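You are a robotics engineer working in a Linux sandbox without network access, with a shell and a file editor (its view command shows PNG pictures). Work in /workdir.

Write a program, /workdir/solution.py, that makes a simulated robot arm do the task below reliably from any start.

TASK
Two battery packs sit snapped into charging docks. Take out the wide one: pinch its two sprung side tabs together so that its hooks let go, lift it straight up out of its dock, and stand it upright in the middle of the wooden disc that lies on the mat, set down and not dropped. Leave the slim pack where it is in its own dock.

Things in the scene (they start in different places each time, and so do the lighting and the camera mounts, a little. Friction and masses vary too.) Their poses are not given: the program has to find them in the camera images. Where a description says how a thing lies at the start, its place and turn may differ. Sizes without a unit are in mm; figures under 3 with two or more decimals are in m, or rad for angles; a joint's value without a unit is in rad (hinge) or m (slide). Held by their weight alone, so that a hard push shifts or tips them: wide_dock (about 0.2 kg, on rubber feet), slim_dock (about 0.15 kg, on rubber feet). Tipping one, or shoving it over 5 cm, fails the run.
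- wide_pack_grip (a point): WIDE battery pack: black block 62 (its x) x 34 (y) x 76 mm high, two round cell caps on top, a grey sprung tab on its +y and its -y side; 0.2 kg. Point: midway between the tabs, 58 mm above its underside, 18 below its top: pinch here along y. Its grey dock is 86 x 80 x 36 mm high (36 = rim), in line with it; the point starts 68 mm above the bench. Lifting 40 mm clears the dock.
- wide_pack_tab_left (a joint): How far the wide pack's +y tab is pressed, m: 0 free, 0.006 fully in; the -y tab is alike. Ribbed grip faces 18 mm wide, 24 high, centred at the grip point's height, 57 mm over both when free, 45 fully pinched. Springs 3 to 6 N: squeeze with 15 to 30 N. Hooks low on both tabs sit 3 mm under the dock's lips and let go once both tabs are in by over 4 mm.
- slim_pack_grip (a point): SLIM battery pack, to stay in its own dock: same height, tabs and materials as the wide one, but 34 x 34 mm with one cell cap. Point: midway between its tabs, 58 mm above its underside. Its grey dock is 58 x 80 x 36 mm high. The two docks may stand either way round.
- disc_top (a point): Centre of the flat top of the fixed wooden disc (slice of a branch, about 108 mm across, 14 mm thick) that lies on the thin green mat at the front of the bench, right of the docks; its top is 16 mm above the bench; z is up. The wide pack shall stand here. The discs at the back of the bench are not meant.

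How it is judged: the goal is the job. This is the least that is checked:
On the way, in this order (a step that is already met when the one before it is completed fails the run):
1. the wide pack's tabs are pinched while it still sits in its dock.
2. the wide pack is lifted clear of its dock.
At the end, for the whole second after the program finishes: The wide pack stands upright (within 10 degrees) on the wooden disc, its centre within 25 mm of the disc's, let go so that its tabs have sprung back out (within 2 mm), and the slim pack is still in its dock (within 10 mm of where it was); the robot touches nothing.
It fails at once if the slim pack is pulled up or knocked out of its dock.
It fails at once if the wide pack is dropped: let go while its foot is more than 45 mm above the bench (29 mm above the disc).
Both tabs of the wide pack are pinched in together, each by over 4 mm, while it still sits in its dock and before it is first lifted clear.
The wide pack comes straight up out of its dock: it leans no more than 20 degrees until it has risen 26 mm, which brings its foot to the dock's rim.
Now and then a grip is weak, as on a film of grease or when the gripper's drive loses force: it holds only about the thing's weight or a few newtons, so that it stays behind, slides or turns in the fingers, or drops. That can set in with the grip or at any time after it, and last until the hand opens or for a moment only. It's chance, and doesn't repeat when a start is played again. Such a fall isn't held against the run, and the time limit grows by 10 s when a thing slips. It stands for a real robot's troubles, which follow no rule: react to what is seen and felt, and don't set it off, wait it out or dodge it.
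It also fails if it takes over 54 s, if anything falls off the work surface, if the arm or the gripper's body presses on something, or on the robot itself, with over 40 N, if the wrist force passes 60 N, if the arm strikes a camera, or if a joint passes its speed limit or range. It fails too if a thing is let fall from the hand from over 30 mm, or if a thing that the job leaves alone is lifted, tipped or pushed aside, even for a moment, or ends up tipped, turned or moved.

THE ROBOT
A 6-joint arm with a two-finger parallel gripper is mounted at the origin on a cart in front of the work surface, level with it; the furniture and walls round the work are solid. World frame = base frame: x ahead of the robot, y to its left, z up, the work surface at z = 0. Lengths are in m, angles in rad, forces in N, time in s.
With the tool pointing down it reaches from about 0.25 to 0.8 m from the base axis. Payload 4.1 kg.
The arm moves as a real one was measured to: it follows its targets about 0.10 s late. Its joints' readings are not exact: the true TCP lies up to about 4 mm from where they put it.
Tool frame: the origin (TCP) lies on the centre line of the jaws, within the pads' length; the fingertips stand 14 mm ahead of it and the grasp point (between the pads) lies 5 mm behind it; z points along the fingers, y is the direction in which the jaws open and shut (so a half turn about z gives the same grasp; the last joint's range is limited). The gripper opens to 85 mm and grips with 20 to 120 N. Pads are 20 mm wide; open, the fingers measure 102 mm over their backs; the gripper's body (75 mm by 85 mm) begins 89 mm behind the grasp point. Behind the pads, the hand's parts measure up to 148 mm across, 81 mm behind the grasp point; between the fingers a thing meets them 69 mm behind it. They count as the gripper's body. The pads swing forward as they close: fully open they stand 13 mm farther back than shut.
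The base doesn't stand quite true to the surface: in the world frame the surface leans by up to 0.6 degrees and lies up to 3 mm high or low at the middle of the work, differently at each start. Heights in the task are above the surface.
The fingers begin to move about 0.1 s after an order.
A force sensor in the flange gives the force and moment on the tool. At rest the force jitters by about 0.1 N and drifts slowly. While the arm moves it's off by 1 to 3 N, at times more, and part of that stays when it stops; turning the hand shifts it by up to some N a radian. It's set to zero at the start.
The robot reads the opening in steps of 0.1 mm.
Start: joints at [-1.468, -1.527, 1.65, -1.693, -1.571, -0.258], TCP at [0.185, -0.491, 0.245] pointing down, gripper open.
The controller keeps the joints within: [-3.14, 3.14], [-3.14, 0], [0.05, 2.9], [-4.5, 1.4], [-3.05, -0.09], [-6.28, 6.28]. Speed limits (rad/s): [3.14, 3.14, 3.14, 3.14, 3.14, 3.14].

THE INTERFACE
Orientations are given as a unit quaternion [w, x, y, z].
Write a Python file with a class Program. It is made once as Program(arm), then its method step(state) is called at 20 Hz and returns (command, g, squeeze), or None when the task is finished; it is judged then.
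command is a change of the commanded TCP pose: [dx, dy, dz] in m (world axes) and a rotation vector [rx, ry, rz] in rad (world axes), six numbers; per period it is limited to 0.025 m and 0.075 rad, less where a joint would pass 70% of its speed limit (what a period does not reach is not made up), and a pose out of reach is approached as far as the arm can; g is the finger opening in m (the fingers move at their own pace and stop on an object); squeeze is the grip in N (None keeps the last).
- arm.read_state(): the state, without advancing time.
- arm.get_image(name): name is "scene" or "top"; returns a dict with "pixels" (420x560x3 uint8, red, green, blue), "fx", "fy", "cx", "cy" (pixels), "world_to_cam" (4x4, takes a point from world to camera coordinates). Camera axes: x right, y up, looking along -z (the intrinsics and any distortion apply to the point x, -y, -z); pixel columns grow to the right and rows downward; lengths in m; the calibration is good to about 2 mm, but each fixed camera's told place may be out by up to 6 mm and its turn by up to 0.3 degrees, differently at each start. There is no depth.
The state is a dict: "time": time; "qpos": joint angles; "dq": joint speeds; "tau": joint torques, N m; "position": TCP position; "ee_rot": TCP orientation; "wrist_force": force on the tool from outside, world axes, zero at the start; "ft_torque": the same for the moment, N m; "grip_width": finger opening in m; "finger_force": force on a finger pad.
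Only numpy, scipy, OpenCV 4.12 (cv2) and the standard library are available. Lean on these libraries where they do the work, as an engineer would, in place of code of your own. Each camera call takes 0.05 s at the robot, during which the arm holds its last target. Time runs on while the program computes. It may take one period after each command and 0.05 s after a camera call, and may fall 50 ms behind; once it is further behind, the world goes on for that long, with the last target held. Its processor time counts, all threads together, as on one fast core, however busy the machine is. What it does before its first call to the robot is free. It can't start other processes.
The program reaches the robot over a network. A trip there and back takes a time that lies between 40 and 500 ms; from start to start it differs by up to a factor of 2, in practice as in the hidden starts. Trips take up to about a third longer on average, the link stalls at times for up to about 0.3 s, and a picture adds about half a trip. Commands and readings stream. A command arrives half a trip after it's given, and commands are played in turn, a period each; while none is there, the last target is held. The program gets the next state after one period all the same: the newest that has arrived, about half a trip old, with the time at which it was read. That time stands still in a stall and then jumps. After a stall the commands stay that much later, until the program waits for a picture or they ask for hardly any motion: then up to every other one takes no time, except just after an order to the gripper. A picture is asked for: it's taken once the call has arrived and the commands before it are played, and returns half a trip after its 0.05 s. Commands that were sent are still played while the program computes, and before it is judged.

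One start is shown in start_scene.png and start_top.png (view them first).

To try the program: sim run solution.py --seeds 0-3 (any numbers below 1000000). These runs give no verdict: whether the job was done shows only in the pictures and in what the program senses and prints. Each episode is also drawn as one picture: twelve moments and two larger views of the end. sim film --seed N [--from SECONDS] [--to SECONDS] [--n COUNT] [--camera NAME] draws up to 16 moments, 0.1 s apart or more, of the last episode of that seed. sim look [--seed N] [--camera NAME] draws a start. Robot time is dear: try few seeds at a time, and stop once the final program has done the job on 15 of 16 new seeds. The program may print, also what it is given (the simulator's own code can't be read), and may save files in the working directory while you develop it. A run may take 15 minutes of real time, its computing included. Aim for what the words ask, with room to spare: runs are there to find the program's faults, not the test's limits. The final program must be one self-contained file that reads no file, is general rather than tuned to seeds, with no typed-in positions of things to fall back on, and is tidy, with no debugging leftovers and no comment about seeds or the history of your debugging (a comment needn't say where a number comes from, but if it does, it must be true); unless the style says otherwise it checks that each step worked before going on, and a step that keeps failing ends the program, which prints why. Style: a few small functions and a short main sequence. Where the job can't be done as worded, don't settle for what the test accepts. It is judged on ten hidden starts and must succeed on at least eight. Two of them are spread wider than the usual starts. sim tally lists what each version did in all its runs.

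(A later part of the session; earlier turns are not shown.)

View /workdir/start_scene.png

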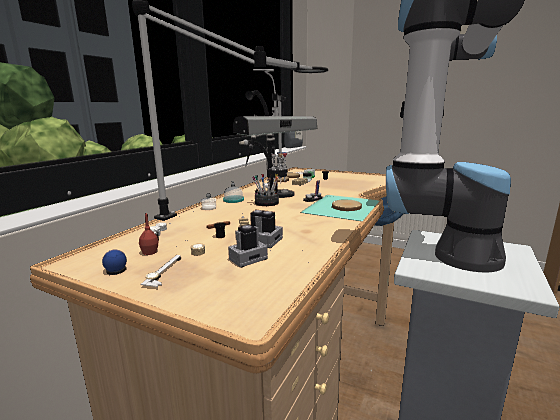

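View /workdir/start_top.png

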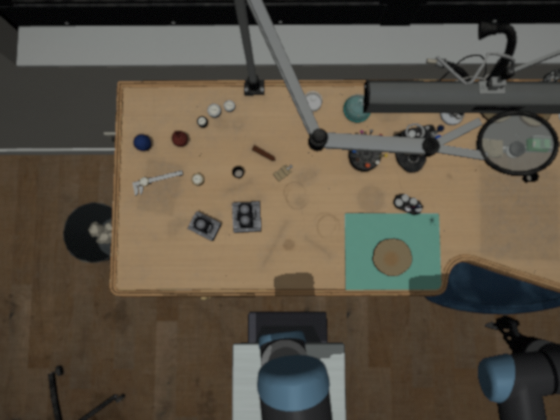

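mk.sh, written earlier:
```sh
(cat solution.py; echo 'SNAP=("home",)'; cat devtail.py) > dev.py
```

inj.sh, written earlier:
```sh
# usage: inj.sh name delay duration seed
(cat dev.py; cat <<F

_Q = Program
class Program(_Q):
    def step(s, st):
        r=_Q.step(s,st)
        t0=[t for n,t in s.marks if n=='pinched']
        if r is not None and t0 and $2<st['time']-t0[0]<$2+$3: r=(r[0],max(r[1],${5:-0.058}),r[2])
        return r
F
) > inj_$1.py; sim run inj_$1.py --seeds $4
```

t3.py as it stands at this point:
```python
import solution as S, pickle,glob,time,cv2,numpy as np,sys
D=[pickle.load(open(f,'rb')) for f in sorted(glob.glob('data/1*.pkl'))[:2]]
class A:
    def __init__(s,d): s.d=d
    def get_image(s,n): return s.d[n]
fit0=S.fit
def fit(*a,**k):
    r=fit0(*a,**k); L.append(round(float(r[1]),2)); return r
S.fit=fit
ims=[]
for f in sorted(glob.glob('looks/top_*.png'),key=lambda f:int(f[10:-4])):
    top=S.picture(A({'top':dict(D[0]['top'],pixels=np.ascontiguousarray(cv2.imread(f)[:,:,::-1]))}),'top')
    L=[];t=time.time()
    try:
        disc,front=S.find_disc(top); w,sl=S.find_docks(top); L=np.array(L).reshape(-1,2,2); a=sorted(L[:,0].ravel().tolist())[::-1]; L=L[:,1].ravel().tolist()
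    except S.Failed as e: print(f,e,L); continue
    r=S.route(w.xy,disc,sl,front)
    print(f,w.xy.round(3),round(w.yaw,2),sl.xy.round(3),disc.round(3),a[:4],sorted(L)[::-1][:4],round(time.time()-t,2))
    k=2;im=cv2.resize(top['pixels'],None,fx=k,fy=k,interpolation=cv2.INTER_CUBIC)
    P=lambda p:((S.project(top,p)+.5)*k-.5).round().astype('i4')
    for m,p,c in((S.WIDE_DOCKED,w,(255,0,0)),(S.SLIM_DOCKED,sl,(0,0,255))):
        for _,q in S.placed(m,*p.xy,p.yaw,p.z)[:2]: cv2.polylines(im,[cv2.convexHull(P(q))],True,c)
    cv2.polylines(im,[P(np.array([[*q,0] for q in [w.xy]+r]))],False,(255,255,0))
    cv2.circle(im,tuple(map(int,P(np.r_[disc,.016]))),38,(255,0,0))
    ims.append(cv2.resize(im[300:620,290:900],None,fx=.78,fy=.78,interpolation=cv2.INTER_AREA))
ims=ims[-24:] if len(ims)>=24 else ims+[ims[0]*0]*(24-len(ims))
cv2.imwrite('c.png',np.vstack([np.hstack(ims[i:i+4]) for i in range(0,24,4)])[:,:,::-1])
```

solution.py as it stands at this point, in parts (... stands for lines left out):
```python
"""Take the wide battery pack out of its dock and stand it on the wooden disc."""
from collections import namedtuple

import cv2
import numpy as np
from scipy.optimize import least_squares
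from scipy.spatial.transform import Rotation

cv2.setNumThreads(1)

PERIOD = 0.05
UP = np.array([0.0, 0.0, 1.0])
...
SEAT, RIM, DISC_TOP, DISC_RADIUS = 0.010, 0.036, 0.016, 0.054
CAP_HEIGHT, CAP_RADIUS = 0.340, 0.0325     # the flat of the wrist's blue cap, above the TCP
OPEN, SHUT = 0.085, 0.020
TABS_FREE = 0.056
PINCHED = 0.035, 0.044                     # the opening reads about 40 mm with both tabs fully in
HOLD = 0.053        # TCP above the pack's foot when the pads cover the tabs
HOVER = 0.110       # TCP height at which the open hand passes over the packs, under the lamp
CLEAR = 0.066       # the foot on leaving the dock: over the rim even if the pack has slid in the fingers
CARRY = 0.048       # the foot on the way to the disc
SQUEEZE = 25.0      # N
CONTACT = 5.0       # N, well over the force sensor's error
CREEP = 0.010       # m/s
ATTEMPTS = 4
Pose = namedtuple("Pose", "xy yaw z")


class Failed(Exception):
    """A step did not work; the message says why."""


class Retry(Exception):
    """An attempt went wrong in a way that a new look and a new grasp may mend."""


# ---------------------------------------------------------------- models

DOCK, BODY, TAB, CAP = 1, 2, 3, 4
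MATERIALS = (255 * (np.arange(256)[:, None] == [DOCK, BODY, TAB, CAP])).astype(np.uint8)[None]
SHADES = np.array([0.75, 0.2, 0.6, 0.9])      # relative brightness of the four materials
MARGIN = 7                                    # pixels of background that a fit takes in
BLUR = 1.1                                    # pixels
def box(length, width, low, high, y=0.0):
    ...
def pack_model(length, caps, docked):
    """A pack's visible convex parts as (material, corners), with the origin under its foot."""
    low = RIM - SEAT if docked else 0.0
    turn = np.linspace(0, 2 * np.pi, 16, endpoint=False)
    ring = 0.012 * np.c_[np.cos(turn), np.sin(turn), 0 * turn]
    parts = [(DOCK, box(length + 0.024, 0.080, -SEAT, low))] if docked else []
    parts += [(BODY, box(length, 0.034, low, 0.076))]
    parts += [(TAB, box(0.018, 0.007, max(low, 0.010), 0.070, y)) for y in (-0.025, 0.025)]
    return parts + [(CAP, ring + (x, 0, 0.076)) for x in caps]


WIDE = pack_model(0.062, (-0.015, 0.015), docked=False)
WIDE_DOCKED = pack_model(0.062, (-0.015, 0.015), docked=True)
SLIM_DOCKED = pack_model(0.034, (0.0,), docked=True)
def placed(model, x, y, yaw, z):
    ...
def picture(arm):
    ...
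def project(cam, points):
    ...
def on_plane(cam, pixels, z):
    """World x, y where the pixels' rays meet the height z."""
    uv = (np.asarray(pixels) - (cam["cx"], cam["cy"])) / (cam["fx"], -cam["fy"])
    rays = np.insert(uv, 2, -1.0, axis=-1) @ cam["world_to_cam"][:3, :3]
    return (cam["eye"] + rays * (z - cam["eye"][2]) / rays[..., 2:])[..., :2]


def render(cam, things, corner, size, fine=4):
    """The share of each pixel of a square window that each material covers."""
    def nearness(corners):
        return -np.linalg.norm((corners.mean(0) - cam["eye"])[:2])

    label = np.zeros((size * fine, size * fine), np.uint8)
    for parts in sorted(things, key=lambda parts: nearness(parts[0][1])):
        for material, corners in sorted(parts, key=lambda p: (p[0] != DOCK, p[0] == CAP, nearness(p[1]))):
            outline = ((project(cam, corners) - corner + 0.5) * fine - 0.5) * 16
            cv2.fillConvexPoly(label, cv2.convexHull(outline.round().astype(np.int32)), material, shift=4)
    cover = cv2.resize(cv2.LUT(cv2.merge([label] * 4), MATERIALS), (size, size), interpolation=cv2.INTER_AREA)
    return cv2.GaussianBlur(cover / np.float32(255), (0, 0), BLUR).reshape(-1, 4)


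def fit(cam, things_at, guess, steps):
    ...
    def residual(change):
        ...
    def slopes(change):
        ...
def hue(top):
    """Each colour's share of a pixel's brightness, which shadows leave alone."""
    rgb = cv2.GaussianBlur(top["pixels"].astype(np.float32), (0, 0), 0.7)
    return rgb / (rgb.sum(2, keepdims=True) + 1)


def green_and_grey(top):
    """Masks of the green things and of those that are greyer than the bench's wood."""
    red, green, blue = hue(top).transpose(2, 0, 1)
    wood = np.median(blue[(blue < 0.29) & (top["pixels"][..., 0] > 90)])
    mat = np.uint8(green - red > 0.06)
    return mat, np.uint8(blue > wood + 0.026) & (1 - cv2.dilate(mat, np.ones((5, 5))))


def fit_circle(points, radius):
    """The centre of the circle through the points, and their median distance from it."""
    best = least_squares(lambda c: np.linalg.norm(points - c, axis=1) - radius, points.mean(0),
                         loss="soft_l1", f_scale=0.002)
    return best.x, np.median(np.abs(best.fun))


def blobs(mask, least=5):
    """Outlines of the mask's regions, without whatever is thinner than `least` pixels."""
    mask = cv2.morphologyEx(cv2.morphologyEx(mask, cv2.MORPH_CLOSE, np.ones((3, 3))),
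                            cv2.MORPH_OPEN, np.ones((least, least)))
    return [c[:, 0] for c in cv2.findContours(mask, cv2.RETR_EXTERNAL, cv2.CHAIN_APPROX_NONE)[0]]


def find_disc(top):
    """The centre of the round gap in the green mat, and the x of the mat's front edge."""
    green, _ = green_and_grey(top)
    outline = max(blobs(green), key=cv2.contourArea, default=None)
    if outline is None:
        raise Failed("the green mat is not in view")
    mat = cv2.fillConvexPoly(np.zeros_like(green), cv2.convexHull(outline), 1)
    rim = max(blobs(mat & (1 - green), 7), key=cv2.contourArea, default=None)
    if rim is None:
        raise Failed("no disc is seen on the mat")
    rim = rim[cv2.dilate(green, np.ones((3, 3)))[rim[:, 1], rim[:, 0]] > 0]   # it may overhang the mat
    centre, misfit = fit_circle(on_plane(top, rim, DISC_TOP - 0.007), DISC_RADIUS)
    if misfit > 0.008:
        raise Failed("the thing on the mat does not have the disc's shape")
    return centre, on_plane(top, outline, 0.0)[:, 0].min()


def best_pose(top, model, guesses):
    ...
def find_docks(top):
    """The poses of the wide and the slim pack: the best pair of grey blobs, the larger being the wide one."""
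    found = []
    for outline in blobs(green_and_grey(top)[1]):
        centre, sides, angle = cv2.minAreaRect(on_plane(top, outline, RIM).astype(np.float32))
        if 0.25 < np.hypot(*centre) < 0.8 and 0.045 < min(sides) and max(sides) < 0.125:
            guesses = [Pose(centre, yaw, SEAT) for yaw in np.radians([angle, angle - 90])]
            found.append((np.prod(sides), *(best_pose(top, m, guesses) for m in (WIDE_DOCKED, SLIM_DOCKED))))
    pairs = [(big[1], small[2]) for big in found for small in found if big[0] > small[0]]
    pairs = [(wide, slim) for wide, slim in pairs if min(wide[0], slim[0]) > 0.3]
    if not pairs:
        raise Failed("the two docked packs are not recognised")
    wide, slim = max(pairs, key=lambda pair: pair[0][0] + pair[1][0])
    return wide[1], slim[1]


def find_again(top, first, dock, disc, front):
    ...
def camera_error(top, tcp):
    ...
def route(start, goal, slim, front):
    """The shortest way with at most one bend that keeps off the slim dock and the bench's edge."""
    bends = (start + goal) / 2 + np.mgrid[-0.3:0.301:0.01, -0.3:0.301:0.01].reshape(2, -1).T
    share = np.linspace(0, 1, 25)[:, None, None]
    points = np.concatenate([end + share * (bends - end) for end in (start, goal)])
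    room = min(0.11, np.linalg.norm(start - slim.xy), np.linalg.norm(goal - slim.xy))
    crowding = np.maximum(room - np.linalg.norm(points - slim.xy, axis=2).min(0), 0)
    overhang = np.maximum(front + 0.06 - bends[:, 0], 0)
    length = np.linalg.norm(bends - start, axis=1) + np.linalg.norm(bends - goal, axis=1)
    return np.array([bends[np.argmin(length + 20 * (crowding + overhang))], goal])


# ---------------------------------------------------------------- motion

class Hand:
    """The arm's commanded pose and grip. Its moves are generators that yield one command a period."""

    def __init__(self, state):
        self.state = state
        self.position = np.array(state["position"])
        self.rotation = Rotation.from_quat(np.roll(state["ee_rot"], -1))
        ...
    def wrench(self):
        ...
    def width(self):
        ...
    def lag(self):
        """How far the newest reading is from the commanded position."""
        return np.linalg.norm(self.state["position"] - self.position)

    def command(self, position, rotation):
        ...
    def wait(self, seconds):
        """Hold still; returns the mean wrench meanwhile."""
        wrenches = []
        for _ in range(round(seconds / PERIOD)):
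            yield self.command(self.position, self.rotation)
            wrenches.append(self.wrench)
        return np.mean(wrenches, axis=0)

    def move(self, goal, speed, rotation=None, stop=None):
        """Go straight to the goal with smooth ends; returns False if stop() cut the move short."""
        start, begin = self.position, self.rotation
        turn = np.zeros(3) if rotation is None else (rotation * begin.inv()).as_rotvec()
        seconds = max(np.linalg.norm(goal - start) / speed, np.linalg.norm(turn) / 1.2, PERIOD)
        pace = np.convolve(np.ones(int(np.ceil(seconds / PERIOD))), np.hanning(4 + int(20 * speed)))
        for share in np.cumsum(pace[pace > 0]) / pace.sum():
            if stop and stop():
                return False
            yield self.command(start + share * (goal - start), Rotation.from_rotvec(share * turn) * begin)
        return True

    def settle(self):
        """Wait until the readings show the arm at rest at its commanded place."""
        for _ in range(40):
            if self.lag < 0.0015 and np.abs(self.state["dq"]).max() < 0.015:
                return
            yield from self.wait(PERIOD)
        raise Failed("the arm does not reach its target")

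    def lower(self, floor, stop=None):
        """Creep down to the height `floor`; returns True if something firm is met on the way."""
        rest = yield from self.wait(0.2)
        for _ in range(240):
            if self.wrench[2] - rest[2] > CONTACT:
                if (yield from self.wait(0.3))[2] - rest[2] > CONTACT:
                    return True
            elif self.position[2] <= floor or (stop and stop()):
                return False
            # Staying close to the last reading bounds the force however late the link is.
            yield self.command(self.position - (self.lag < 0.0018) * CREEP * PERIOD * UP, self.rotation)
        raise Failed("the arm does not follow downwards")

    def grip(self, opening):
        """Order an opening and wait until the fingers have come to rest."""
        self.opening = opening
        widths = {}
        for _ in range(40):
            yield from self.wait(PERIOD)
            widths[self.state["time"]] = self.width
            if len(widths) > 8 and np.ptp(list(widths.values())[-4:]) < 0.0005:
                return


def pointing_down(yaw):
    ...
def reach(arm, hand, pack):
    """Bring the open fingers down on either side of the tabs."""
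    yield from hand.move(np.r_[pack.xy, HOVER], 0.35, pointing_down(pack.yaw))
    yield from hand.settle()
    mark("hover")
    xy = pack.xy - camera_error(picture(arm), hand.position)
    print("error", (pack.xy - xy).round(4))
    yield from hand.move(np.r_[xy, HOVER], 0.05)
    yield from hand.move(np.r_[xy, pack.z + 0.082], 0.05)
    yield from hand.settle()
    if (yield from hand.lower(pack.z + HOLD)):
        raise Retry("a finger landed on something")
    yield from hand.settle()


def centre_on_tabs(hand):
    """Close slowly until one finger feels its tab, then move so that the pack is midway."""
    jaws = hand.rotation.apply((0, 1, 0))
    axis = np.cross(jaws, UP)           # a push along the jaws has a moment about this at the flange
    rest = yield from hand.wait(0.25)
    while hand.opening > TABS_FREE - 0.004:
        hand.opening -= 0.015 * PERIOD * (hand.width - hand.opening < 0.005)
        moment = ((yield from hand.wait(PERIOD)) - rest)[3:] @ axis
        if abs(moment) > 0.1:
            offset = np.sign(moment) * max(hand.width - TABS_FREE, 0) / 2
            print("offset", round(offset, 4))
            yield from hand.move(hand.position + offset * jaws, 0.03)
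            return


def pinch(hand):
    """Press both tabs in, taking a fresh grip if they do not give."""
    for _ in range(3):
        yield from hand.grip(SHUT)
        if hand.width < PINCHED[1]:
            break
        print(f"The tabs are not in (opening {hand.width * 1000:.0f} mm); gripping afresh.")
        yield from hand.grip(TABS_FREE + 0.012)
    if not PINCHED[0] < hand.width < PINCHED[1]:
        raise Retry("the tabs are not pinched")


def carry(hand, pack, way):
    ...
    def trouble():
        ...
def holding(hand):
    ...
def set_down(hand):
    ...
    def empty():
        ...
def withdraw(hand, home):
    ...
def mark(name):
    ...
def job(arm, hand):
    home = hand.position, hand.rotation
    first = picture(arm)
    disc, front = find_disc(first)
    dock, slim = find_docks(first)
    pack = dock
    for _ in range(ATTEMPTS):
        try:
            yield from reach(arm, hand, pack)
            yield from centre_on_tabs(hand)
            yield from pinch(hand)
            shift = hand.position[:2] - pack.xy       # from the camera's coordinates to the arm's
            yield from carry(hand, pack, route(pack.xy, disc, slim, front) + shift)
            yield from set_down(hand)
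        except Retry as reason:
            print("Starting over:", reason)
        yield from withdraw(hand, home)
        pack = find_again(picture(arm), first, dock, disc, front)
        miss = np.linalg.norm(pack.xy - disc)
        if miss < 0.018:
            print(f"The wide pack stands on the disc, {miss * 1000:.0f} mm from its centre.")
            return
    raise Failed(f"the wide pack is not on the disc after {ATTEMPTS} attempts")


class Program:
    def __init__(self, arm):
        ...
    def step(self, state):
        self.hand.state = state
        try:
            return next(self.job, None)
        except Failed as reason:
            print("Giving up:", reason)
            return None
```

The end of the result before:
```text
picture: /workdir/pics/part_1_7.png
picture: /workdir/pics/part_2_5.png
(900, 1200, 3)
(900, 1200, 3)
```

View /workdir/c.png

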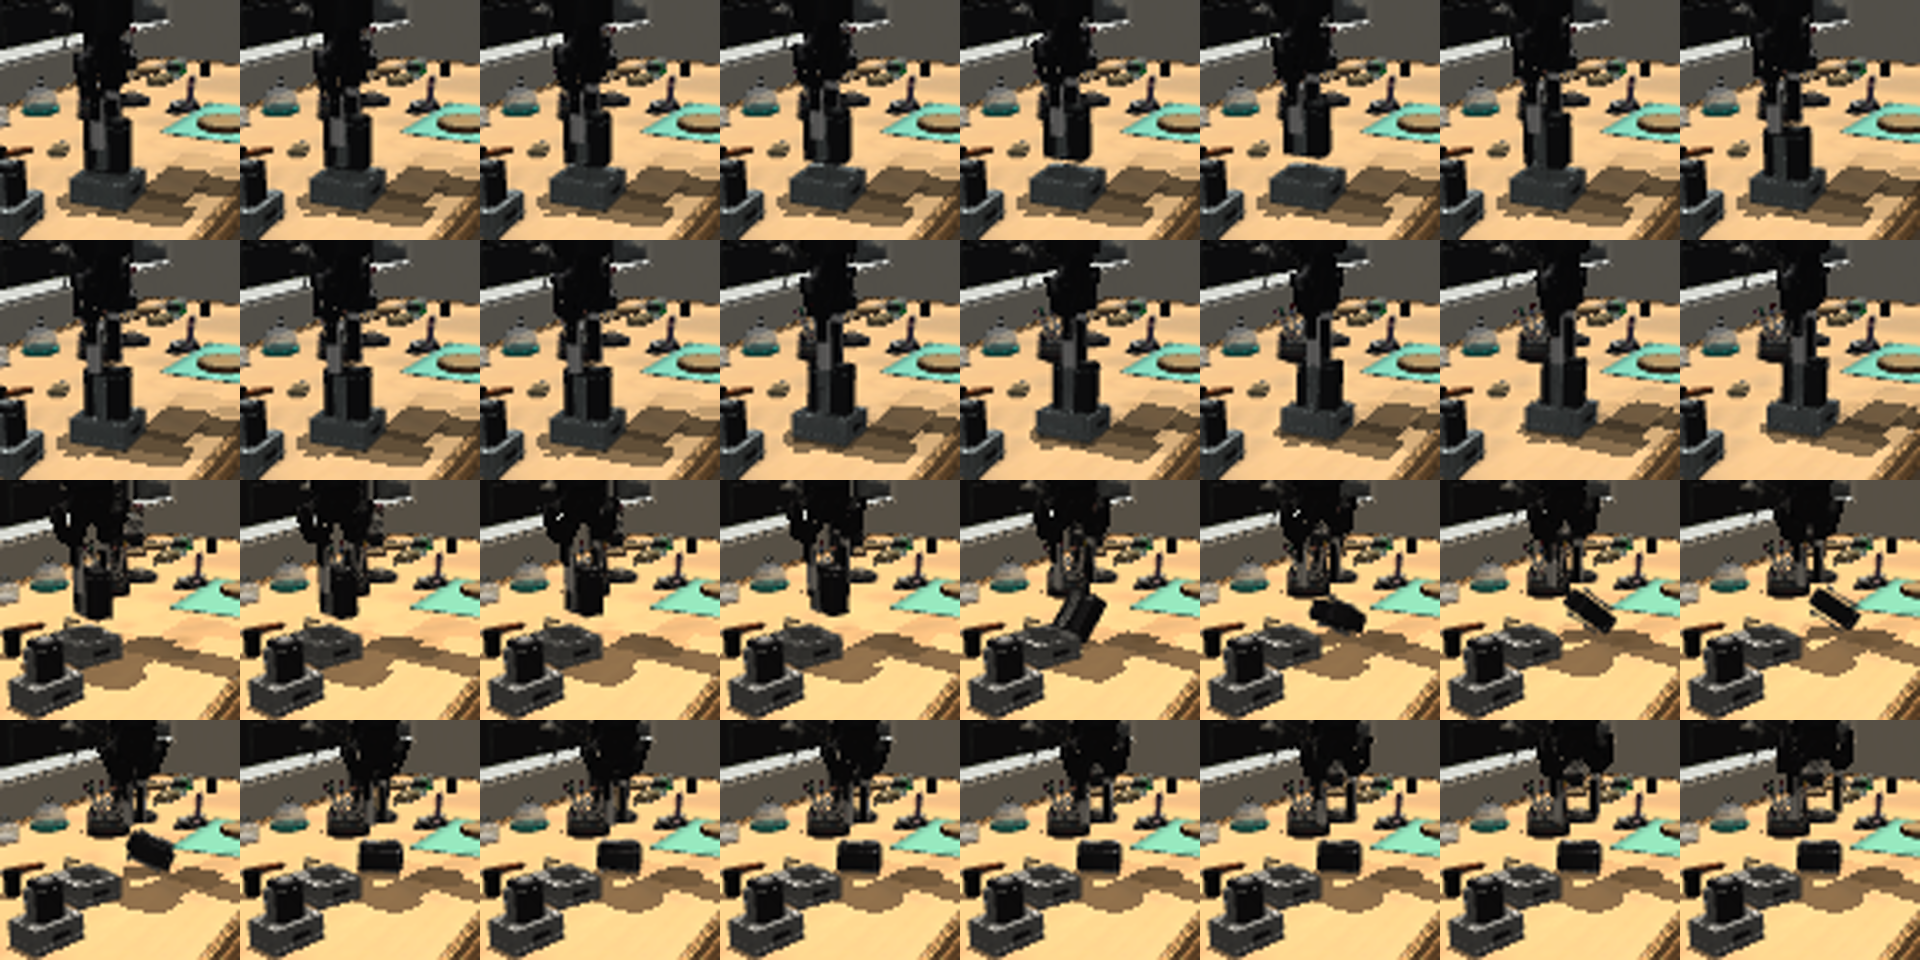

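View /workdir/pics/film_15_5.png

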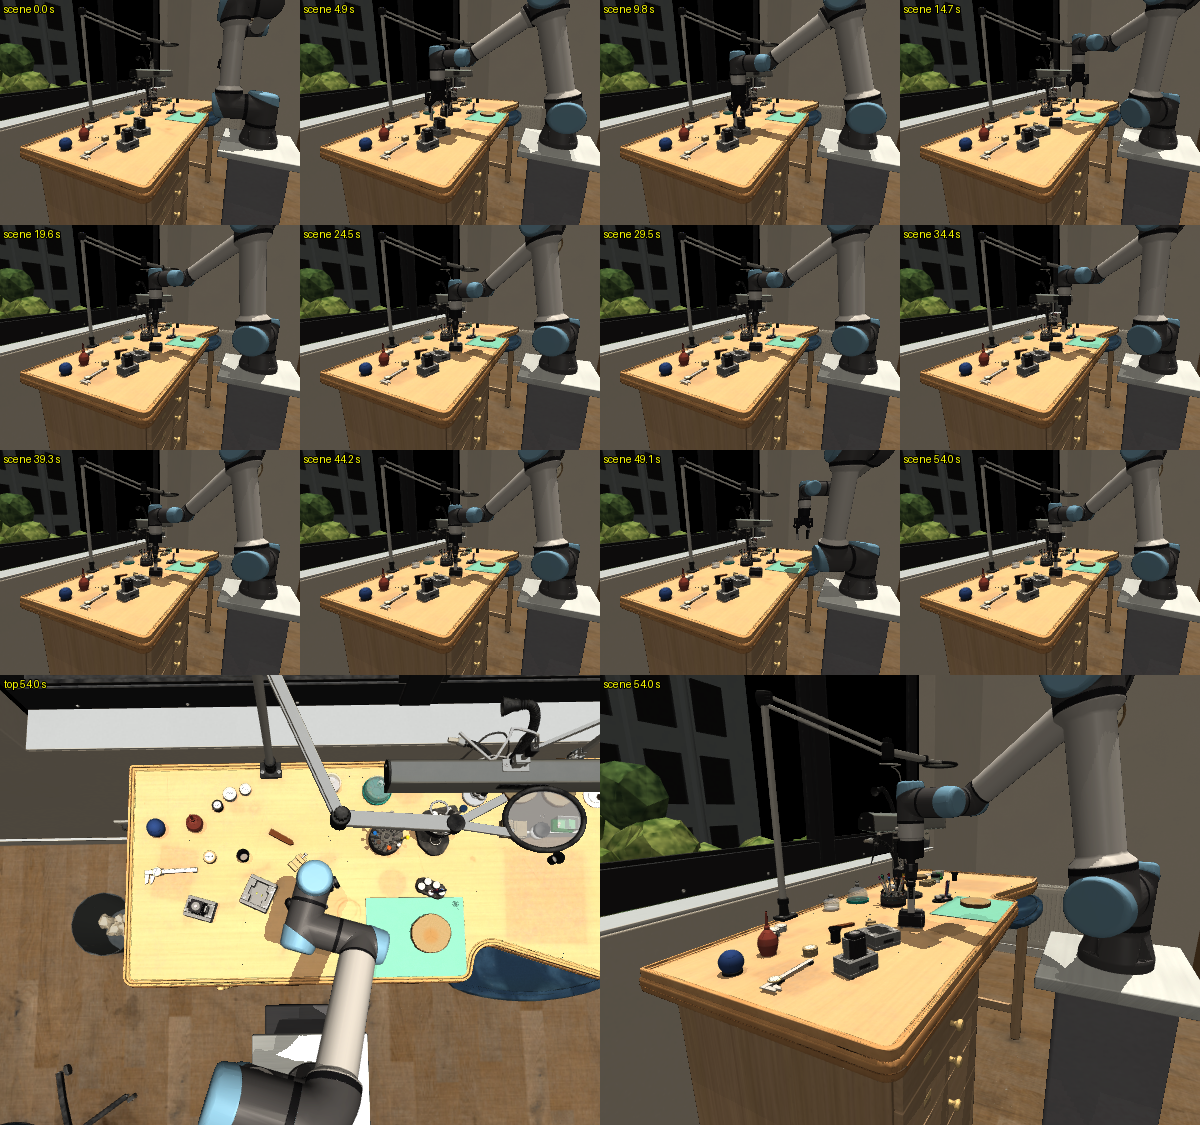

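```bash
cd /workdir; python3 - <<'E'
import pickle,glob,numpy as np,cv2,solution as S
ims=[]
for f in sorted(glob.glob('data/run_216*.pkl')):
    log,pics,marks=pickle.load(open(f,'rb'))
    L=[t for n,t in marks if n=='leg'][-3:]; tp=[t for n,t in marks if n=='pinched'][-1]
    W=lambda a,b:np.array([np.r_[s['wrist_force'],s['ft_torque']] for s,p,g in log if a<s['time']<=b])
    d=W(L[0],L[2])-W(L[0]-.1,L[0]).mean(0)
    lo=W(L[2]+.2,L[2]+2.5)-W(L[2],L[2]+.2).mean(0)
    print(f,'M',np.linalg.norm(d[:,3:5],axis=1).max().round(2),'F',np.abs(d[:,:3]).max(0).round(1),'wt',(W(L[0]-.1,L[0]).mean(0)-W(tp-2,tp-1.5).mean(0))[2].round(2),'creep',lo[:,2].max().round(1), 'Mrest',W(tp-2.6,tp-1.6).std(0)[3:5].round(3))
    T=[(m,c,p) for m,n,c,p in pics if n=='top']
    for (m,c,p),(m2,c2,p2) in zip(T,T[2:]):
        pass
    for i,(m,c,p) in enumerate(T):
        if m=='home' and i>0 and T[i-1][0]!='home':
            first=S.picture(type('A',(),{'get_image':lambda s,n:T[0][1]})()); top=S.picture(type('A',(),{'get_image':lambda s,n:c})())
            disc,fr=S.find_disc(first); dock,_=S.find_docks(first); q=S.find_again(top,first,dock,disc,fr)
            u=S.project(c,np.r_[q.xy,.04]).round(); im=cv2.resize(cv2.getRectSubPix(c['pixels'],(48,48),tuple(u+.5)),None,fx=6,fy=6,interpolation=cv2.INTER_CUBIC)
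            for _,pt in S.placed(S.WIDE,*q.xy,q.yaw,q.z): cv2.polylines(im,[cv2.convexHull(((S.project(c,pt)-u+23.5)*6-.5).round().astype('i4'))],True,(255,0,0))
            ims.append(im)
cv2.imwrite('c.png',np.vstack([np.hstack(ims[:6]),np.hstack(ims[6:12])])[:,:,::-1])
E
```

View /workdir/c.png

```text
data/run_216007438.pkl M 0.19 F [1.6 1.5 1. ] wt -2.72 creep 1.0 Mrest [0.007 0.008]
[0.34, 0.79]
data/run_216010911.pkl M 0.3 F [1.2 1.8 1.2] wt -2.0 creep 1.1 Mrest [0.01  0.008]
[0.14, 0.63]
data/run_216014507.pkl M 0.18 F [1.3 2.3 1.6] wt -2.79 creep 0.8 Mrest [0.006 0.01 ]
[0.22, 0.77]
data/run_216014592.pkl M 0.21 F [1.2 2.1 1.3] wt -2.49 creep 0.7 Mrest [0.011 0.008]
[0.08, 0.61]
data/run_216038037.pkl M 0.3 F [1.6 2.4 2.4] wt -2.61 creep 0.7 Mrest [0.008 0.009]
[0.31, 0.7]
data/run_216042646.pkl M 0.2 F [1.6 2.2 1.8] wt -2.4 creep 1.0 Mrest [0.008 0.009]
[0.1, 0.73]
data/run_216133417.pkl M 0.19 F [1.1 1.8 1.3] wt -2.95 creep 0.7 Mrest [0.009 0.009]
[0.87]
[0.34, 0.79]
data/run_216187358.pkl M 0.18 F [1.4 1.7 1.6] wt -2.91 creep 0.8 Mrest [0.008 0.008]
[0.22, 0.89]
[0.22, 0.76]
data/run_216259148.pkl M 0.26 F [1.1 2.1 1.5] wt -2.31 creep 0.3 Mrest [0.011 0.007]
[0.09, 0.77]
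[0.09, 0.61]
```

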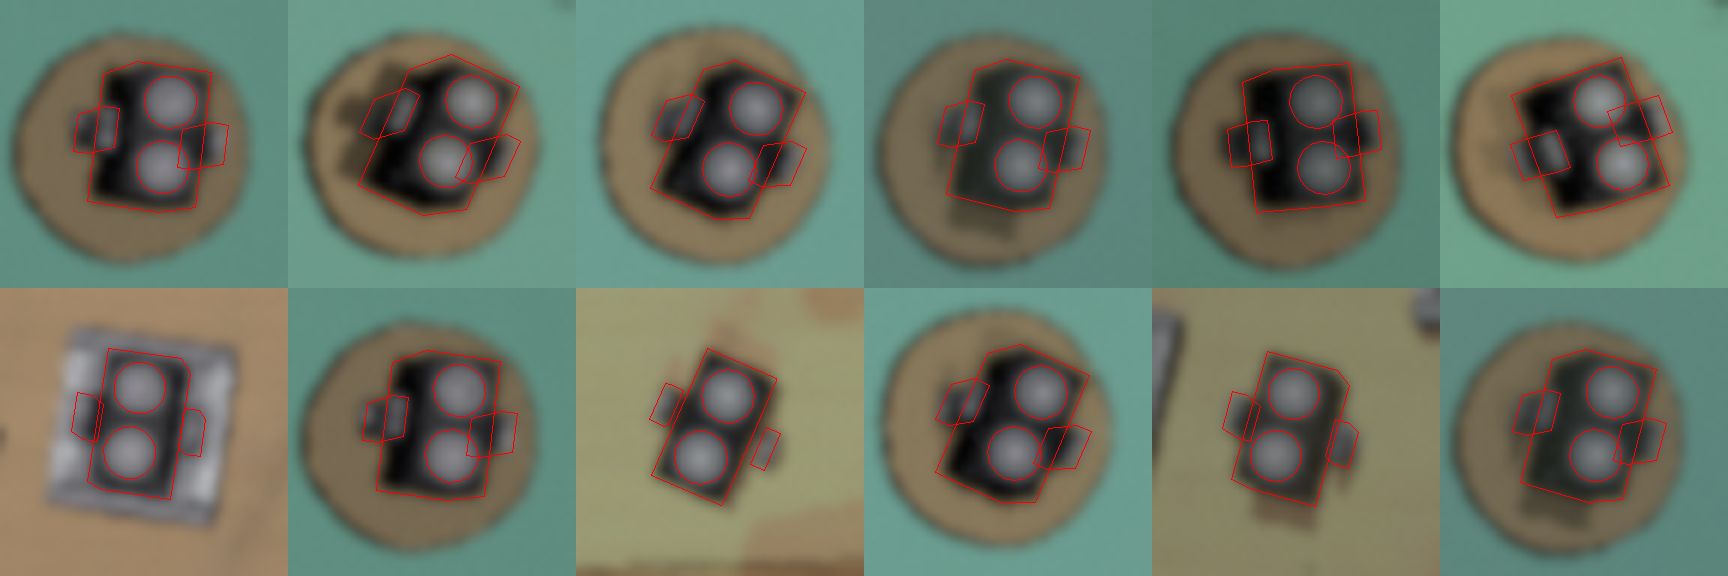

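```bash
cd /workdir; cat > solution.py <<'E'
"""Take the wide battery pack out of its dock and stand it on the wooden disc.

The top camera finds the packs and the disc; the wrist's blue cap ties that camera to the arm.
The fingers centre on the tabs by touch, and the pack is let down until it is felt to stand.
After each attempt the arm steps aside and looks; a pack that has slipped is picked up again.
"""
from collections import deque, namedtuple

import cv2
import numpy as np
from scipy.optimize import least_squares
from scipy.spatial.transform import Rotation

cv2.setNumThreads(1)

PERIOD = 0.05
UP = np.array([0.0, 0.0, 1.0])

# Sizes and heights above the bench, in m.
SEAT, RIM = 0.010, 0.036                # a docked pack's foot; the dock's rim
DISC_TOP, DISC_RADIUS = 0.016, 0.054
CAP_HEIGHT, CAP_RADIUS = 0.340, 0.0325  # the flat of the wrist's blue cap, above the TCP
HOLD = 0.053                            # the TCP above the pack's foot when the pads cover the tabs
HOVER = 0.125                           # the TCP when the open hand passes over the packs
CARRY = 0.055                           # the carried pack's foot

# Finger openings as the robot reads them, in m.
OPEN, SHUT = 0.085, 0.020
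TABS_FREE = 0.056
PINCHED = 0.035, 0.044                  # it reads about 40 mm with both tabs fully in

SQUEEZE = 25.0                          # N
CONTACT = 5.0                           # N, well over the force sensor's error
CREEP = 0.010                           # m/s
ATTEMPTS = 3

Pose = namedtuple("Pose", "xy yaw z")


class Failed(Exception):
    """The job cannot go on; the message says why."""


class Retry(Exception):
    """An attempt went wrong in a way that a new look and a new grasp may mend."""


# ---------------------------------------------------------------- models

DOCK, BODY, TAB, CELL = 1, 2, 3, 4
MATERIALS = (255 * (np.arange(256)[:, None] == [DOCK, BODY, TAB, CELL])).astype(np.uint8)[None]
SHADES = np.array([0.75, 0.2, 0.5, 0.9])    # the materials' relative brightness
BLUR, MARGIN = 1.1, 7                       # pixels: the camera's blur; the background that a fit takes in


def box(length, width, low, high, y=0.0):
    return np.array([(a * length / 2, y + b * width / 2, z)
                     for a in (-1, 1) for b in (-1, 1) for z in (low, high)])


def pack_model(length, cells, docked):
    """A pack's visible convex parts as (material, corners), with the origin under its foot."""
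    low = RIM - SEAT if docked else 0.0
    turn = np.linspace(0, 2 * np.pi, 16, endpoint=False)
    ring = 0.012 * np.c_[np.cos(turn), np.sin(turn), 0 * turn]
    parts = [(DOCK, box(length + 0.024, 0.080, -SEAT, low))] if docked else []
    parts += [(BODY, box(length, 0.034, low, 0.076))]
    parts += [(TAB, box(0.018, 0.007, max(low, 0.010), 0.070, y)) for y in (-0.025, 0.025)]
    return parts + [(CELL, ring + (x, 0, 0.076)) for x in cells]


WIDE = pack_model(0.062, (-0.015, 0.015), docked=False)
WIDE_DOCKED = pack_model(0.062, (-0.015, 0.015), docked=True)
SLIM_DOCKED = pack_model(0.034, (0.0,), docked=True)


def placed(model, pose):
    turn = Rotation.from_rotvec(pose.yaw * UP).as_matrix()
    return [(material, corners @ turn.T + (*pose.xy, pose.z)) for material, corners in model]


# ---------------------------------------------------------------- vision

def picture(arm):
    cam = arm.get_image("top")
    return dict(cam, eye=np.linalg.inv(cam["world_to_cam"])[:3, 3])


def project(cam, points):
    p = points @ cam["world_to_cam"][:3, :3].T + cam["world_to_cam"][:3, 3]
    return (cam["cx"], cam["cy"]) + p[..., :2] / p[..., 2:] * (-cam["fx"], cam["fy"])


def on_plane(cam, pixels, z):
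    """World x, y where the pixels' rays meet the height z."""
    uv = (pixels - (cam["cx"], cam["cy"])) / (cam["fx"], -cam["fy"])
    rays = np.insert(uv, 2, -1.0, axis=1) @ cam["world_to_cam"][:3, :3]
    return (cam["eye"] + rays * (z - cam["eye"][2]) / rays[:, 2:])[:, :2]


def hue(cam):
    """Each colour's share of a pixel's brightness, which shadows leave alone."""
    rgb = cv2.GaussianBlur(cam["pixels"].astype(np.float32), (0, 0), 0.7)
    return rgb / (rgb.sum(2, keepdims=True) + 1)


def green_and_grey(cam):
    """Masks of the green things and of those that are greyer than the bench's wood."""
    red, green, blue = hue(cam).transpose(2, 0, 1)
    wood = np.median(blue[(blue < 0.29) & (cam["pixels"][..., 0] > 90)])
    mat = np.uint8(green - red > 0.06)
    return mat, np.uint8(blue > wood + 0.026) & (1 - cv2.dilate(mat, np.ones((5, 5))))


def blobs(mask, least=5):
    """Outlines of the mask's regions, without whatever is thinner than `least` pixels."""
    mask = cv2.morphologyEx(mask, cv2.MORPH_CLOSE, np.ones((3, 3)))
    mask = cv2.morphologyEx(mask, cv2.MORPH_OPEN, np.ones((least, least)))
    return [c[:, 0] for c in cv2.findContours(mask, cv2.RETR_EXTERNAL, cv2.CHAIN_APPROX_NONE)[0]]


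def pack_sized(cam, mask, front):
    """The centre, area and turn of each region of about a pack's or a dock's size on the bench within reach."""
    for outline in blobs(mask):
        centre, sides, angle = cv2.minAreaRect(on_plane(cam, outline, RIM).astype(np.float32))
        if centre[0] > front and np.hypot(*centre) < 0.8 and 0.03 < min(sides) and 0.055 < max(sides) < 0.13:
            yield np.array(centre), np.prod(sides), np.radians(angle)


def fit_circle(points, radius):
    """The centre of the circle through the points, and their median distance from it."""
    best = least_squares(lambda c: np.linalg.norm(points - c, axis=1) - radius, points.mean(0),
                         loss="soft_l1", f_scale=0.002)
    return best.x, np.median(np.abs(best.fun))


def render(cam, parts, corner, size, fine=4):
    """The share of each pixel of a square window that each material covers."""
    def far_first(part):
        material, corners = part
        return material != DOCK, material == CELL, -np.linalg.norm((corners.mean(0) - cam["eye"])[:2])

    label = np.zeros((size * fine, size * fine), np.uint8)
    for material, corners in sorted(parts, key=far_first):
        outline = ((project(cam, corners) - corner + 0.5) * fine - 0.5) * 16
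        cv2.fillConvexPoly(label, cv2.convexHull(outline.round().astype(np.int32)), material, shift=4)
    cover = cv2.resize(cv2.LUT(cv2.merge([label] * 4), MATERIALS), (size, size), interpolation=cv2.INTER_AREA)
    return cv2.GaussianBlur(cover / 255, (0, 0), BLUR).reshape(-1, 4)


def likeness(cover, rgb):
    """How well a rendering's outline goes with the hues and its pattern with the brightness; 1 at best."""
    shape, total = cover.sum(1), rgb.sum(1) + 1
    hues = np.c_[rgb[:, 1:] / total[:, None], np.ones(len(rgb))]
    outline = np.corrcoef(hues @ np.linalg.lstsq(hues, shape, rcond=None)[0], shape)[0, 1]
    pattern = np.corrcoef(cover[shape > 0.95] @ SHADES, total[shape > 0.95])[0, 1]
    return np.nan_to_num(outline * pattern)


def fit(cam, model, guess):
    """Shift and turn the model until its rendering matches the picture; returns the likeness and the pose."""
    outline = project(cam, np.vstack([corners for _, corners in placed(model, guess)]))
    corner, size = np.floor(outline.min(0)) - MARGIN, int(np.ptp(outline, axis=0).max()) + 2 * MARGIN
    outside = render(cam, placed(model, guess), corner, size).sum(1).reshape(size, size) < 0.5
    near = cv2.distanceTransform(np.uint8(outside), cv2.DIST_L2, 3).ravel() < MARGIN - 1
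    rgb = cv2.getRectSubPix(cam["pixels"], (size, size), tuple(corner + (size - 1) / 2))
    rgb = rgb.reshape(-1, 3)[near].astype(float)
    total = rgb.sum(1) + 1
    seen = np.c_[total / total.mean(), 6 * rgb[:, 2] / total]

    def pose(steps):
        return Pose(guess.xy + 0.001 * steps[:2], (guess.yaw + 0.03 * steps[2] + np.pi / 2) % np.pi - np.pi / 2, guess.z)

    def cover(steps):
        return render(cam, placed(model, pose(steps)), corner, size)[near]

    def residual(steps):
        shares = cover(steps)
        basis = np.c_[shares, 1 - shares.sum(1)]
        error = basis @ np.linalg.solve(basis.T @ basis + 1e-3 * np.eye(5), basis.T @ seen) - seen
        error[:, 0] *= 1 - 0.7 * basis[:, 4]    # the background's brightness counts less: it has shadows
        return error.ravel()

    def slopes(steps):
        return np.stack([residual(steps + d) - residual(steps - d) for d in np.eye(3)], 1) / 2

    best = least_squares(residual, np.zeros(3), slopes, loss="soft_l1", f_scale=0.15, max_nfev=15, xtol=0.01).x
    return likeness(cover(best), rgb), pose(best)


def best_fit(cam, model, guesses):
    return max((fit(cam, model, guess) for guess in guesses), key=lambda found: found[0])


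def find_disc(cam):
    """The centre of the round gap in the green mat, and the x of the mat's front edge."""
    green, _ = green_and_grey(cam)
    outline = max(blobs(green), key=cv2.contourArea, default=None)
    if outline is None:
        raise Failed("the green mat is not in view")
    mat = cv2.fillConvexPoly(np.zeros_like(green), cv2.convexHull(outline), 1)
    rim = max(blobs(mat & (1 - green), 7), key=cv2.contourArea, default=None)
    if rim is None:
        raise Failed("no disc is seen on the mat")
    rim = rim[cv2.dilate(green, np.ones((3, 3)))[rim[:, 1], rim[:, 0]] > 0]     # the disc may overhang the mat
    centre, misfit = fit_circle(on_plane(cam, rim, DISC_TOP - 0.007), DISC_RADIUS)
    if misfit > 0.008:
        raise Failed("the thing on the mat does not have the disc's shape")
    return centre, on_plane(cam, outline, 0.0)[:, 0].min()


def find_docks(cam, front):
    """The poses of the wide and the slim pack: the best pair of grey regions, the larger being the wide one."""
    found = []
    for centre, area, angle in pack_sized(cam, green_and_grey(cam)[1], front):
        guesses = [Pose(centre, yaw, SEAT) for yaw in (angle, angle - np.pi / 2)]
        found.append((area, best_fit(cam, WIDE_DOCKED, guesses), best_fit(cam, SLIM_DOCKED, guesses)))
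    pairs = [(wide, slim) for big, wide, _ in found for small, _, slim in found
             if big > small and min(wide[0], slim[0]) > 0.4]
    if not pairs:
        raise Failed("the two docked packs are not recognised")
    wide, slim = max(pairs, key=lambda pair: pair[0][0] + pair[1][0])
    return wide[1], slim[1]


def find_again(cam, first, dock, disc, front):
    """The wide pack's pose after an attempt: in its dock, or standing where the first picture has changed."""
    found = [fit(cam, WIDE_DOCKED, dock)]
    changed = np.uint8(np.linalg.norm(hue(cam) - hue(first), axis=2) > 0.03)
    for centre, _, _ in pack_sized(cam, changed, front):
        z = DISC_TOP if np.linalg.norm(centre - disc) < DISC_RADIUS else 0.0
        found.append(best_fit(cam, WIDE, [Pose(centre, yaw, z) for yaw in np.arange(6) * np.pi / 6]))
    score, pose = max(found, key=lambda f: f[0])
    if score < (0.5 if pose.z == SEAT else 0.63):
        raise Failed("the wide pack is not seen upright anywhere; it may have fallen over")
    return pose


def camera_error(cam, tcp):
    """How far from where the arm has them the camera puts things, from the blue cap straight above the TCP."""
    centre = tcp + CAP_HEIGHT * UP
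    pixel = project(cam, centre)
    red, green, blue = cam["pixels"].astype(float).transpose(2, 0, 1)
    level = cv2.getRectSubPix(np.float32(blue - red), (3, 3), tuple(pixel)).mean()
    for outline in blobs(np.uint8((blue - red > max(0.7 * level, 10)) & (blue > green))):
        if cv2.pointPolygonTest(outline, tuple(pixel), False) > 0:
            seen, misfit = fit_circle(on_plane(cam, outline, centre[2]), CAP_RADIUS)
            if misfit < 0.003 and np.linalg.norm(seen - centre[:2]) < 0.02:
                return 1.2 * (seen - centre[:2])    # an error of tilt grows on the way down to the bench
    print("The wrist's cap is not seen; taking the camera's calibration as it is.")
    return np.zeros(2)


def route(start, goal, slim, front):
    """The shortest way with one bend that keeps off the slim dock and the bench's front edge."""
    bends = (start + goal) / 2 + np.mgrid[-0.3:0.301:0.01, -0.3:0.301:0.01].reshape(2, -1).T
    share = np.linspace(0, 1, 25)[:, None, None]
    points = np.concatenate([end + share * (bends - end) for end in (start, goal)])
    room = min(0.11, np.linalg.norm(start - slim.xy), np.linalg.norm(goal - slim.xy))
    crowding = np.maximum(room - np.linalg.norm(points - slim.xy, axis=2).min(0), 0)
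    overhang = np.maximum(front + 0.06 - bends[:, 0], 0)
    length = np.linalg.norm(bends - start, axis=1) + np.linalg.norm(bends - goal, axis=1)
    return np.array([bends[np.argmin(length + 20 * (crowding + overhang))], goal])


# ---------------------------------------------------------------- motion

class Hand:
    """The arm's commanded pose and grip. Its moves are generators that yield one command a period."""

    def __init__(self, state):
        self.wrenches = deque(maxlen=4)     # the latest forces and moments
        self.sense(state)
        self.position = np.array(state["position"])
        self.rotation = Rotation.from_quat(np.roll(state["ee_rot"], -1))
        self.opening = OPEN

    def sense(self, state):
        self.state, self.width = state, state["grip_width"]
        self.wrench = np.r_[state["wrist_force"], state["ft_torque"]]
        self.wrenches.append(self.wrench)

    def lag(self):
        """How far the newest reading is from the commanded position."""
        return np.linalg.norm(self.state["position"] - self.position)

    def pinching(self):
        return PINCHED[0] < self.width < PINCHED[1]

    def command(self, position, rotation):
        change = np.r_[position - self.position, (rotation * self.rotation.inv()).as_rotvec()]
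        self.position, self.rotation = position, rotation
        return change, self.opening, SQUEEZE

    def wait(self, seconds):
        """Hold still; returns the mean wrench meanwhile."""
        wrenches = []
        for _ in range(round(seconds / PERIOD)):
            yield self.command(self.position, self.rotation)
            wrenches.append(self.wrench)
        return np.mean(wrenches, axis=0)

    def move(self, goal, speed, rotation=None, stop=None):
        """Go straight to the goal with smooth ends; returns False if stop() cut the move short."""
        start, begin = self.position, self.rotation
        turn = np.zeros(3) if rotation is None else (rotation * begin.inv()).as_rotvec()
        seconds = max(np.linalg.norm(goal - start) / speed, np.linalg.norm(turn) / 1.2, PERIOD)
        ramp = np.hanning(4 + int(min(40 * speed, 8)))[1:-1]
        pace = np.convolve(np.ones(int(np.ceil(seconds / PERIOD))), ramp)
        for share in np.cumsum(pace) / pace.sum():
            if stop and stop():
                return False
            yield self.command(start + share * (goal - start), Rotation.from_rotvec(share * turn) * begin)
        return True

    def settle(self):
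        """Wait until the readings show the arm at rest at its commanded place."""
        for _ in range(60):
            if self.lag() < 0.002 and np.abs(self.state["dq"]).max() < 0.015:
                return
            yield from self.wait(PERIOD)
        raise Failed("the arm does not reach its target")

    def lower(self, floor, stop=None):
        """Creep down to the height `floor`; returns True if something firm is met on the way."""
        yield from self.settle()
        rest = yield from self.wait(0.2)
        for _ in range(400):
            if self.wrench[2] - rest[2] > CONTACT and (yield from self.wait(0.3))[2] - rest[2] > CONTACT:
                return True
            if self.position[2] <= floor or (stop and stop()):
                return False
            # Staying close to the last reading bounds the force however late the link is.
            yield self.command(self.position - (self.lag() < 0.0018) * CREEP * PERIOD * UP, self.rotation)
        raise Failed("the arm does not follow downwards")

    def grip(self, opening):
        """Order an opening and wait until the fingers have come to rest."""
        self.opening = opening
        widths = {}
        for _ in range(40):
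            yield from self.wait(PERIOD)
            widths[self.state["time"]] = self.width
            if len(widths) > 12 and np.ptp(list(widths.values())[-4:]) < 0.0005:
                return


# ---------------------------------------------------------------- steps

def reach(arm, hand, pack):
    """Bring the open fingers down on either side of the tabs."""
    yield from hand.move(np.r_[pack.xy, HOVER], 0.35, Rotation.from_euler("xz", [np.pi, pack.yaw]))
    yield from hand.settle()
    xy = pack.xy - camera_error(picture(arm), hand.position)
    yield from hand.move(np.r_[xy, HOVER], 0.05)
    yield from hand.move(np.r_[xy, pack.z + 0.082], 0.06)
    if (yield from hand.lower(pack.z + HOLD)):
        raise Retry("a finger landed on something")
    yield from hand.settle()


def centre_on_tabs(hand):
    """Close slowly until one finger feels its tab, then move so that the pack is midway."""
    jaws = hand.rotation.apply((0, 1, 0))
    axis = np.cross(jaws, UP)       # a push along the jaws has its moment about this
    rest = yield from hand.wait(0.25)
    for _ in range(100):
        hand.opening -= 0.015 * PERIOD * (hand.width - hand.opening < 0.005)
        moment = ((yield from hand.wait(PERIOD)) - rest)[3:] @ axis
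        if abs(moment) > 0.1:
            offset = np.sign(moment) * max(hand.width - TABS_FREE, 0) / 2
            yield from hand.move(hand.position + offset * jaws, 0.03)
            return
        if hand.opening < TABS_FREE - 0.003:
            return


def pinch(hand):
    """Press both tabs in, taking a fresh grip if they do not give."""
    for _ in range(3):
        yield from hand.grip(SHUT)
        if hand.pinching():
            return
        print(f"The tabs are not pinched: the opening is {hand.width * 1000:.0f} mm.")
        yield from hand.grip(TABS_FREE + 0.012)
    raise Retry("the tabs do not go in")


def lift(hand):
    """Raise the pack straight up for as long as the tabs stay pinched."""
    yield from hand.move(np.r_[hand.position[:2], CARRY + HOLD], 0.05, stop=lambda: not hand.pinching())
    yield from hand.wait(0.4)
    if not hand.pinching():
        raise Retry("the grip gave way during the lift")


def carry(hand, way):
    """Take the pack along the way, starting slowly. If it snags, it hangs low in the fingers: go higher, once."""
    rest = yield from hand.wait(0.15)

    def lost():
        return hand.width < PINCHED[0]

    def trouble():
        return lost() or np.linalg.norm((np.mean(hand.wrenches, axis=0) - rest)[3:5]) > 0.33

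    heading = way[0] - hand.position[:2]
    probe = hand.position[:2] + 0.010 * heading / max(np.linalg.norm(heading), 0.010)
    raised = False
    for xy, speed in [(probe, 0.02)] + [(xy, 0.12) for xy in way]:
        while not (yield from hand.move(np.r_[xy, hand.position[2]], speed, stop=trouble)):
            if lost() or raised:
                raise Retry("the pack slipped out" if lost() else "the pack keeps snagging")
            print("The pack snags; carrying it higher.")
            yield from hand.move(hand.position + 0.022 * UP, 0.05)
            yield from hand.wait(0.4)
            raised = True


def let_go(hand):
    """Lower whatever is held until it bears on what is under it, then open."""
    def empty():
        return hand.width < SHUT + 0.004 or hand.opening > SHUT

    yield from hand.lower(HOLD - 0.018, stop=empty)
    yield from hand.grip(OPEN)
    if hand.width < OPEN - 0.01:
        raise Failed("the fingers do not open")


def withdraw(hand, position, rotation):
    """Rise clear of the packs and get out of the camera's view of the bench."""
    yield from hand.move(np.r_[hand.position[:2], max(HOVER, hand.position[2])], 0.1)
    yield from hand.move(position, 0.35, rotation)
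    yield from hand.settle()


def job(arm, hand):
    home = hand.position, hand.rotation
    first = picture(arm)
    disc, front = find_disc(first)
    dock, slim = find_docks(first, front)
    pack = dock
    for _ in range(ATTEMPTS):
        try:
            yield from reach(arm, hand, pack)
            yield from centre_on_tabs(hand)
            yield from pinch(hand)
            shift = hand.position[:2] - pack.xy     # from the camera's coordinates to the arm's
            yield from lift(hand)
            yield from carry(hand, route(pack.xy, disc, slim, front) + shift)
        except Retry as reason:
            print("Starting over:", reason)
        yield from let_go(hand)
        yield from withdraw(hand, *home)
        pack = find_again(picture(arm), first, dock, disc, front)
        miss = np.linalg.norm(pack.xy - disc)
        if miss < 0.018:
            print(f"The wide pack stands on the disc, {miss * 1000:.0f} mm from its centre.")
            return
    raise Failed(f"the wide pack is not on the disc after {ATTEMPTS} attempts")


class Program:
    def __init__(self, arm):
        self.hand = Hand(arm.read_state())
        self.job = job(arm, self.hand)

    def step(self, state):
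        self.hand.sense(state)
        try:
            return next(self.job, None)
        except Failed as reason:
            print("Giving up:", reason)
            return None
E
cat > devtail.py <<'E'

import pickle as _pk, time as _tm
_P = Program
_M=[]
def _wrap(name):
    f=globals()[name]
    def g(*a):
        h=[x for x in a if isinstance(x,Hand)][0]
        _M.append((name,h.state['time'])); return (yield from f(*a))
    globals()[name]=g
for _n in ('reach','centre_on_tabs','pinch','lift','carry','let_go','withdraw'): _wrap(_n)
class Program(_P):
    def __init__(s, arm):
        _M.clear()
        s.log=[]; s.pics=[]; s.marks=_M; s.f='data/r2_%d.pkl'%(_tm.time()*1000%1e9); print(s.f)
        class A:
            def read_state(_): return arm.read_state()
            def get_image(_, n):
                c=arm.get_image(n); s.pics.append((s.marks[-1][0] if s.marks else 'start',n,c,s.hand.position)); return c
        _P.__init__(s,A())
    def step(s, st):
        r=_P.step(s,st)
        s.log.append((st,s.hand.position,s.hand.opening))
        if r is None: print([(n[:5],round(t,1)) for n,t in s.marks])
        if r is None or abs(st['wrist_force'][2])>35 or st['time']>53.8: _pk.dump((s.log,s.pics,s.marks),open(s.f,'wb'))
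        return r
E
echo 'cat solution.py devtail.py > dev.py' > mk.sh; sed -i "s/n=='pinched'/n=='lift'/" inj.sh; sh mk.sh
for s in $(seq 98 257); do f=$(sim look --seed $s --camera top | sed 's/picture: //'); mv $f looks/top_$s.png; done
sed -i "s/,'top')$/)/; s/S.find_docks(top)/S.find_docks(top,front)/; s/round(float(r\[1\]),2)/round(float(r[0]),2)/; s/S.placed(m,\*p.xy,p.yaw,p.z)/S.placed(m,p)/" t3.py
OMP_NUM_THREADS=1 python3 t3.py > t3.out; grep -v '\] \[' t3.out; wc -l t3.out; python3 - <<'E'
import re,numpy as np
R=[]
for l in open('t3.out'):
    b=[np.array(x.replace(',',' ').split(),float) for x in re.findall(r'\[(.*?)\]',l)]
    if len(b)==5: R.append([int(l[10:l.index('.png')]),*b[0],*b[1],*b[2],b[3][0],b[3][1],b[4][0],b[4][1],float(l.split()[-1]),np.linalg.norm(b[0]-b[1])])
R=np.array(R);np.set_printoptions(suppress=True,linewidth=200,precision=3);print(R.min(0),R.max(0),sep='\n');print(R[np.argsort(R[:,7]-R[:,8])[:5]]);print(R[(R[:,1]>.54)&(R[:,2]<.06)])
E
```

```text
looks/top_168.png no disc is seen on the mat []
looks/top_189.png no disc is seen on the mat []
looks/top_211.png no disc is seen on the mat []
256 t3.out
[ 2.     0.354 -0.091  0.352 -0.015  0.333 -0.384  0.58   0.12   0.6    0.31   0.37   0.111]
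[257.      0.62    0.381   0.551   0.326   0.49   -0.178   0.93    0.53    0.92    0.63    1.76    0.349]
[[ 20.      0.41    0.143   0.434   0.326   0.422  -0.259   0.69    0.53    0.89    0.6     1.1     0.185]
 [248.      0.465   0.353   0.444   0.068   0.417  -0.315   0.6     0.38    0.7     0.31    0.53    0.286]
 [257.      0.521  -0.006   0.455   0.242   0.37   -0.282   0.69    0.43    0.77    0.48    0.56    0.257]
 [162.      0.491   0.006   0.393   0.194   0.366  -0.326   0.76    0.47    0.83    0.52    0.5     0.212]
 [  2.      0.444   0.254   0.509   0.049   0.417  -0.311   0.58    0.27    0.79    0.47    0.78    0.215]]
[[16.     0.544  0.     0.467  0.206  0.427 -0.318  0.85   0.27   0.87   0.61   0.53   0.22 ]
 [39.     0.548  0.049  0.462  0.23   0.426 -0.246  0.92   0.24   0.87   0.57   0.9    0.2  ]]
```

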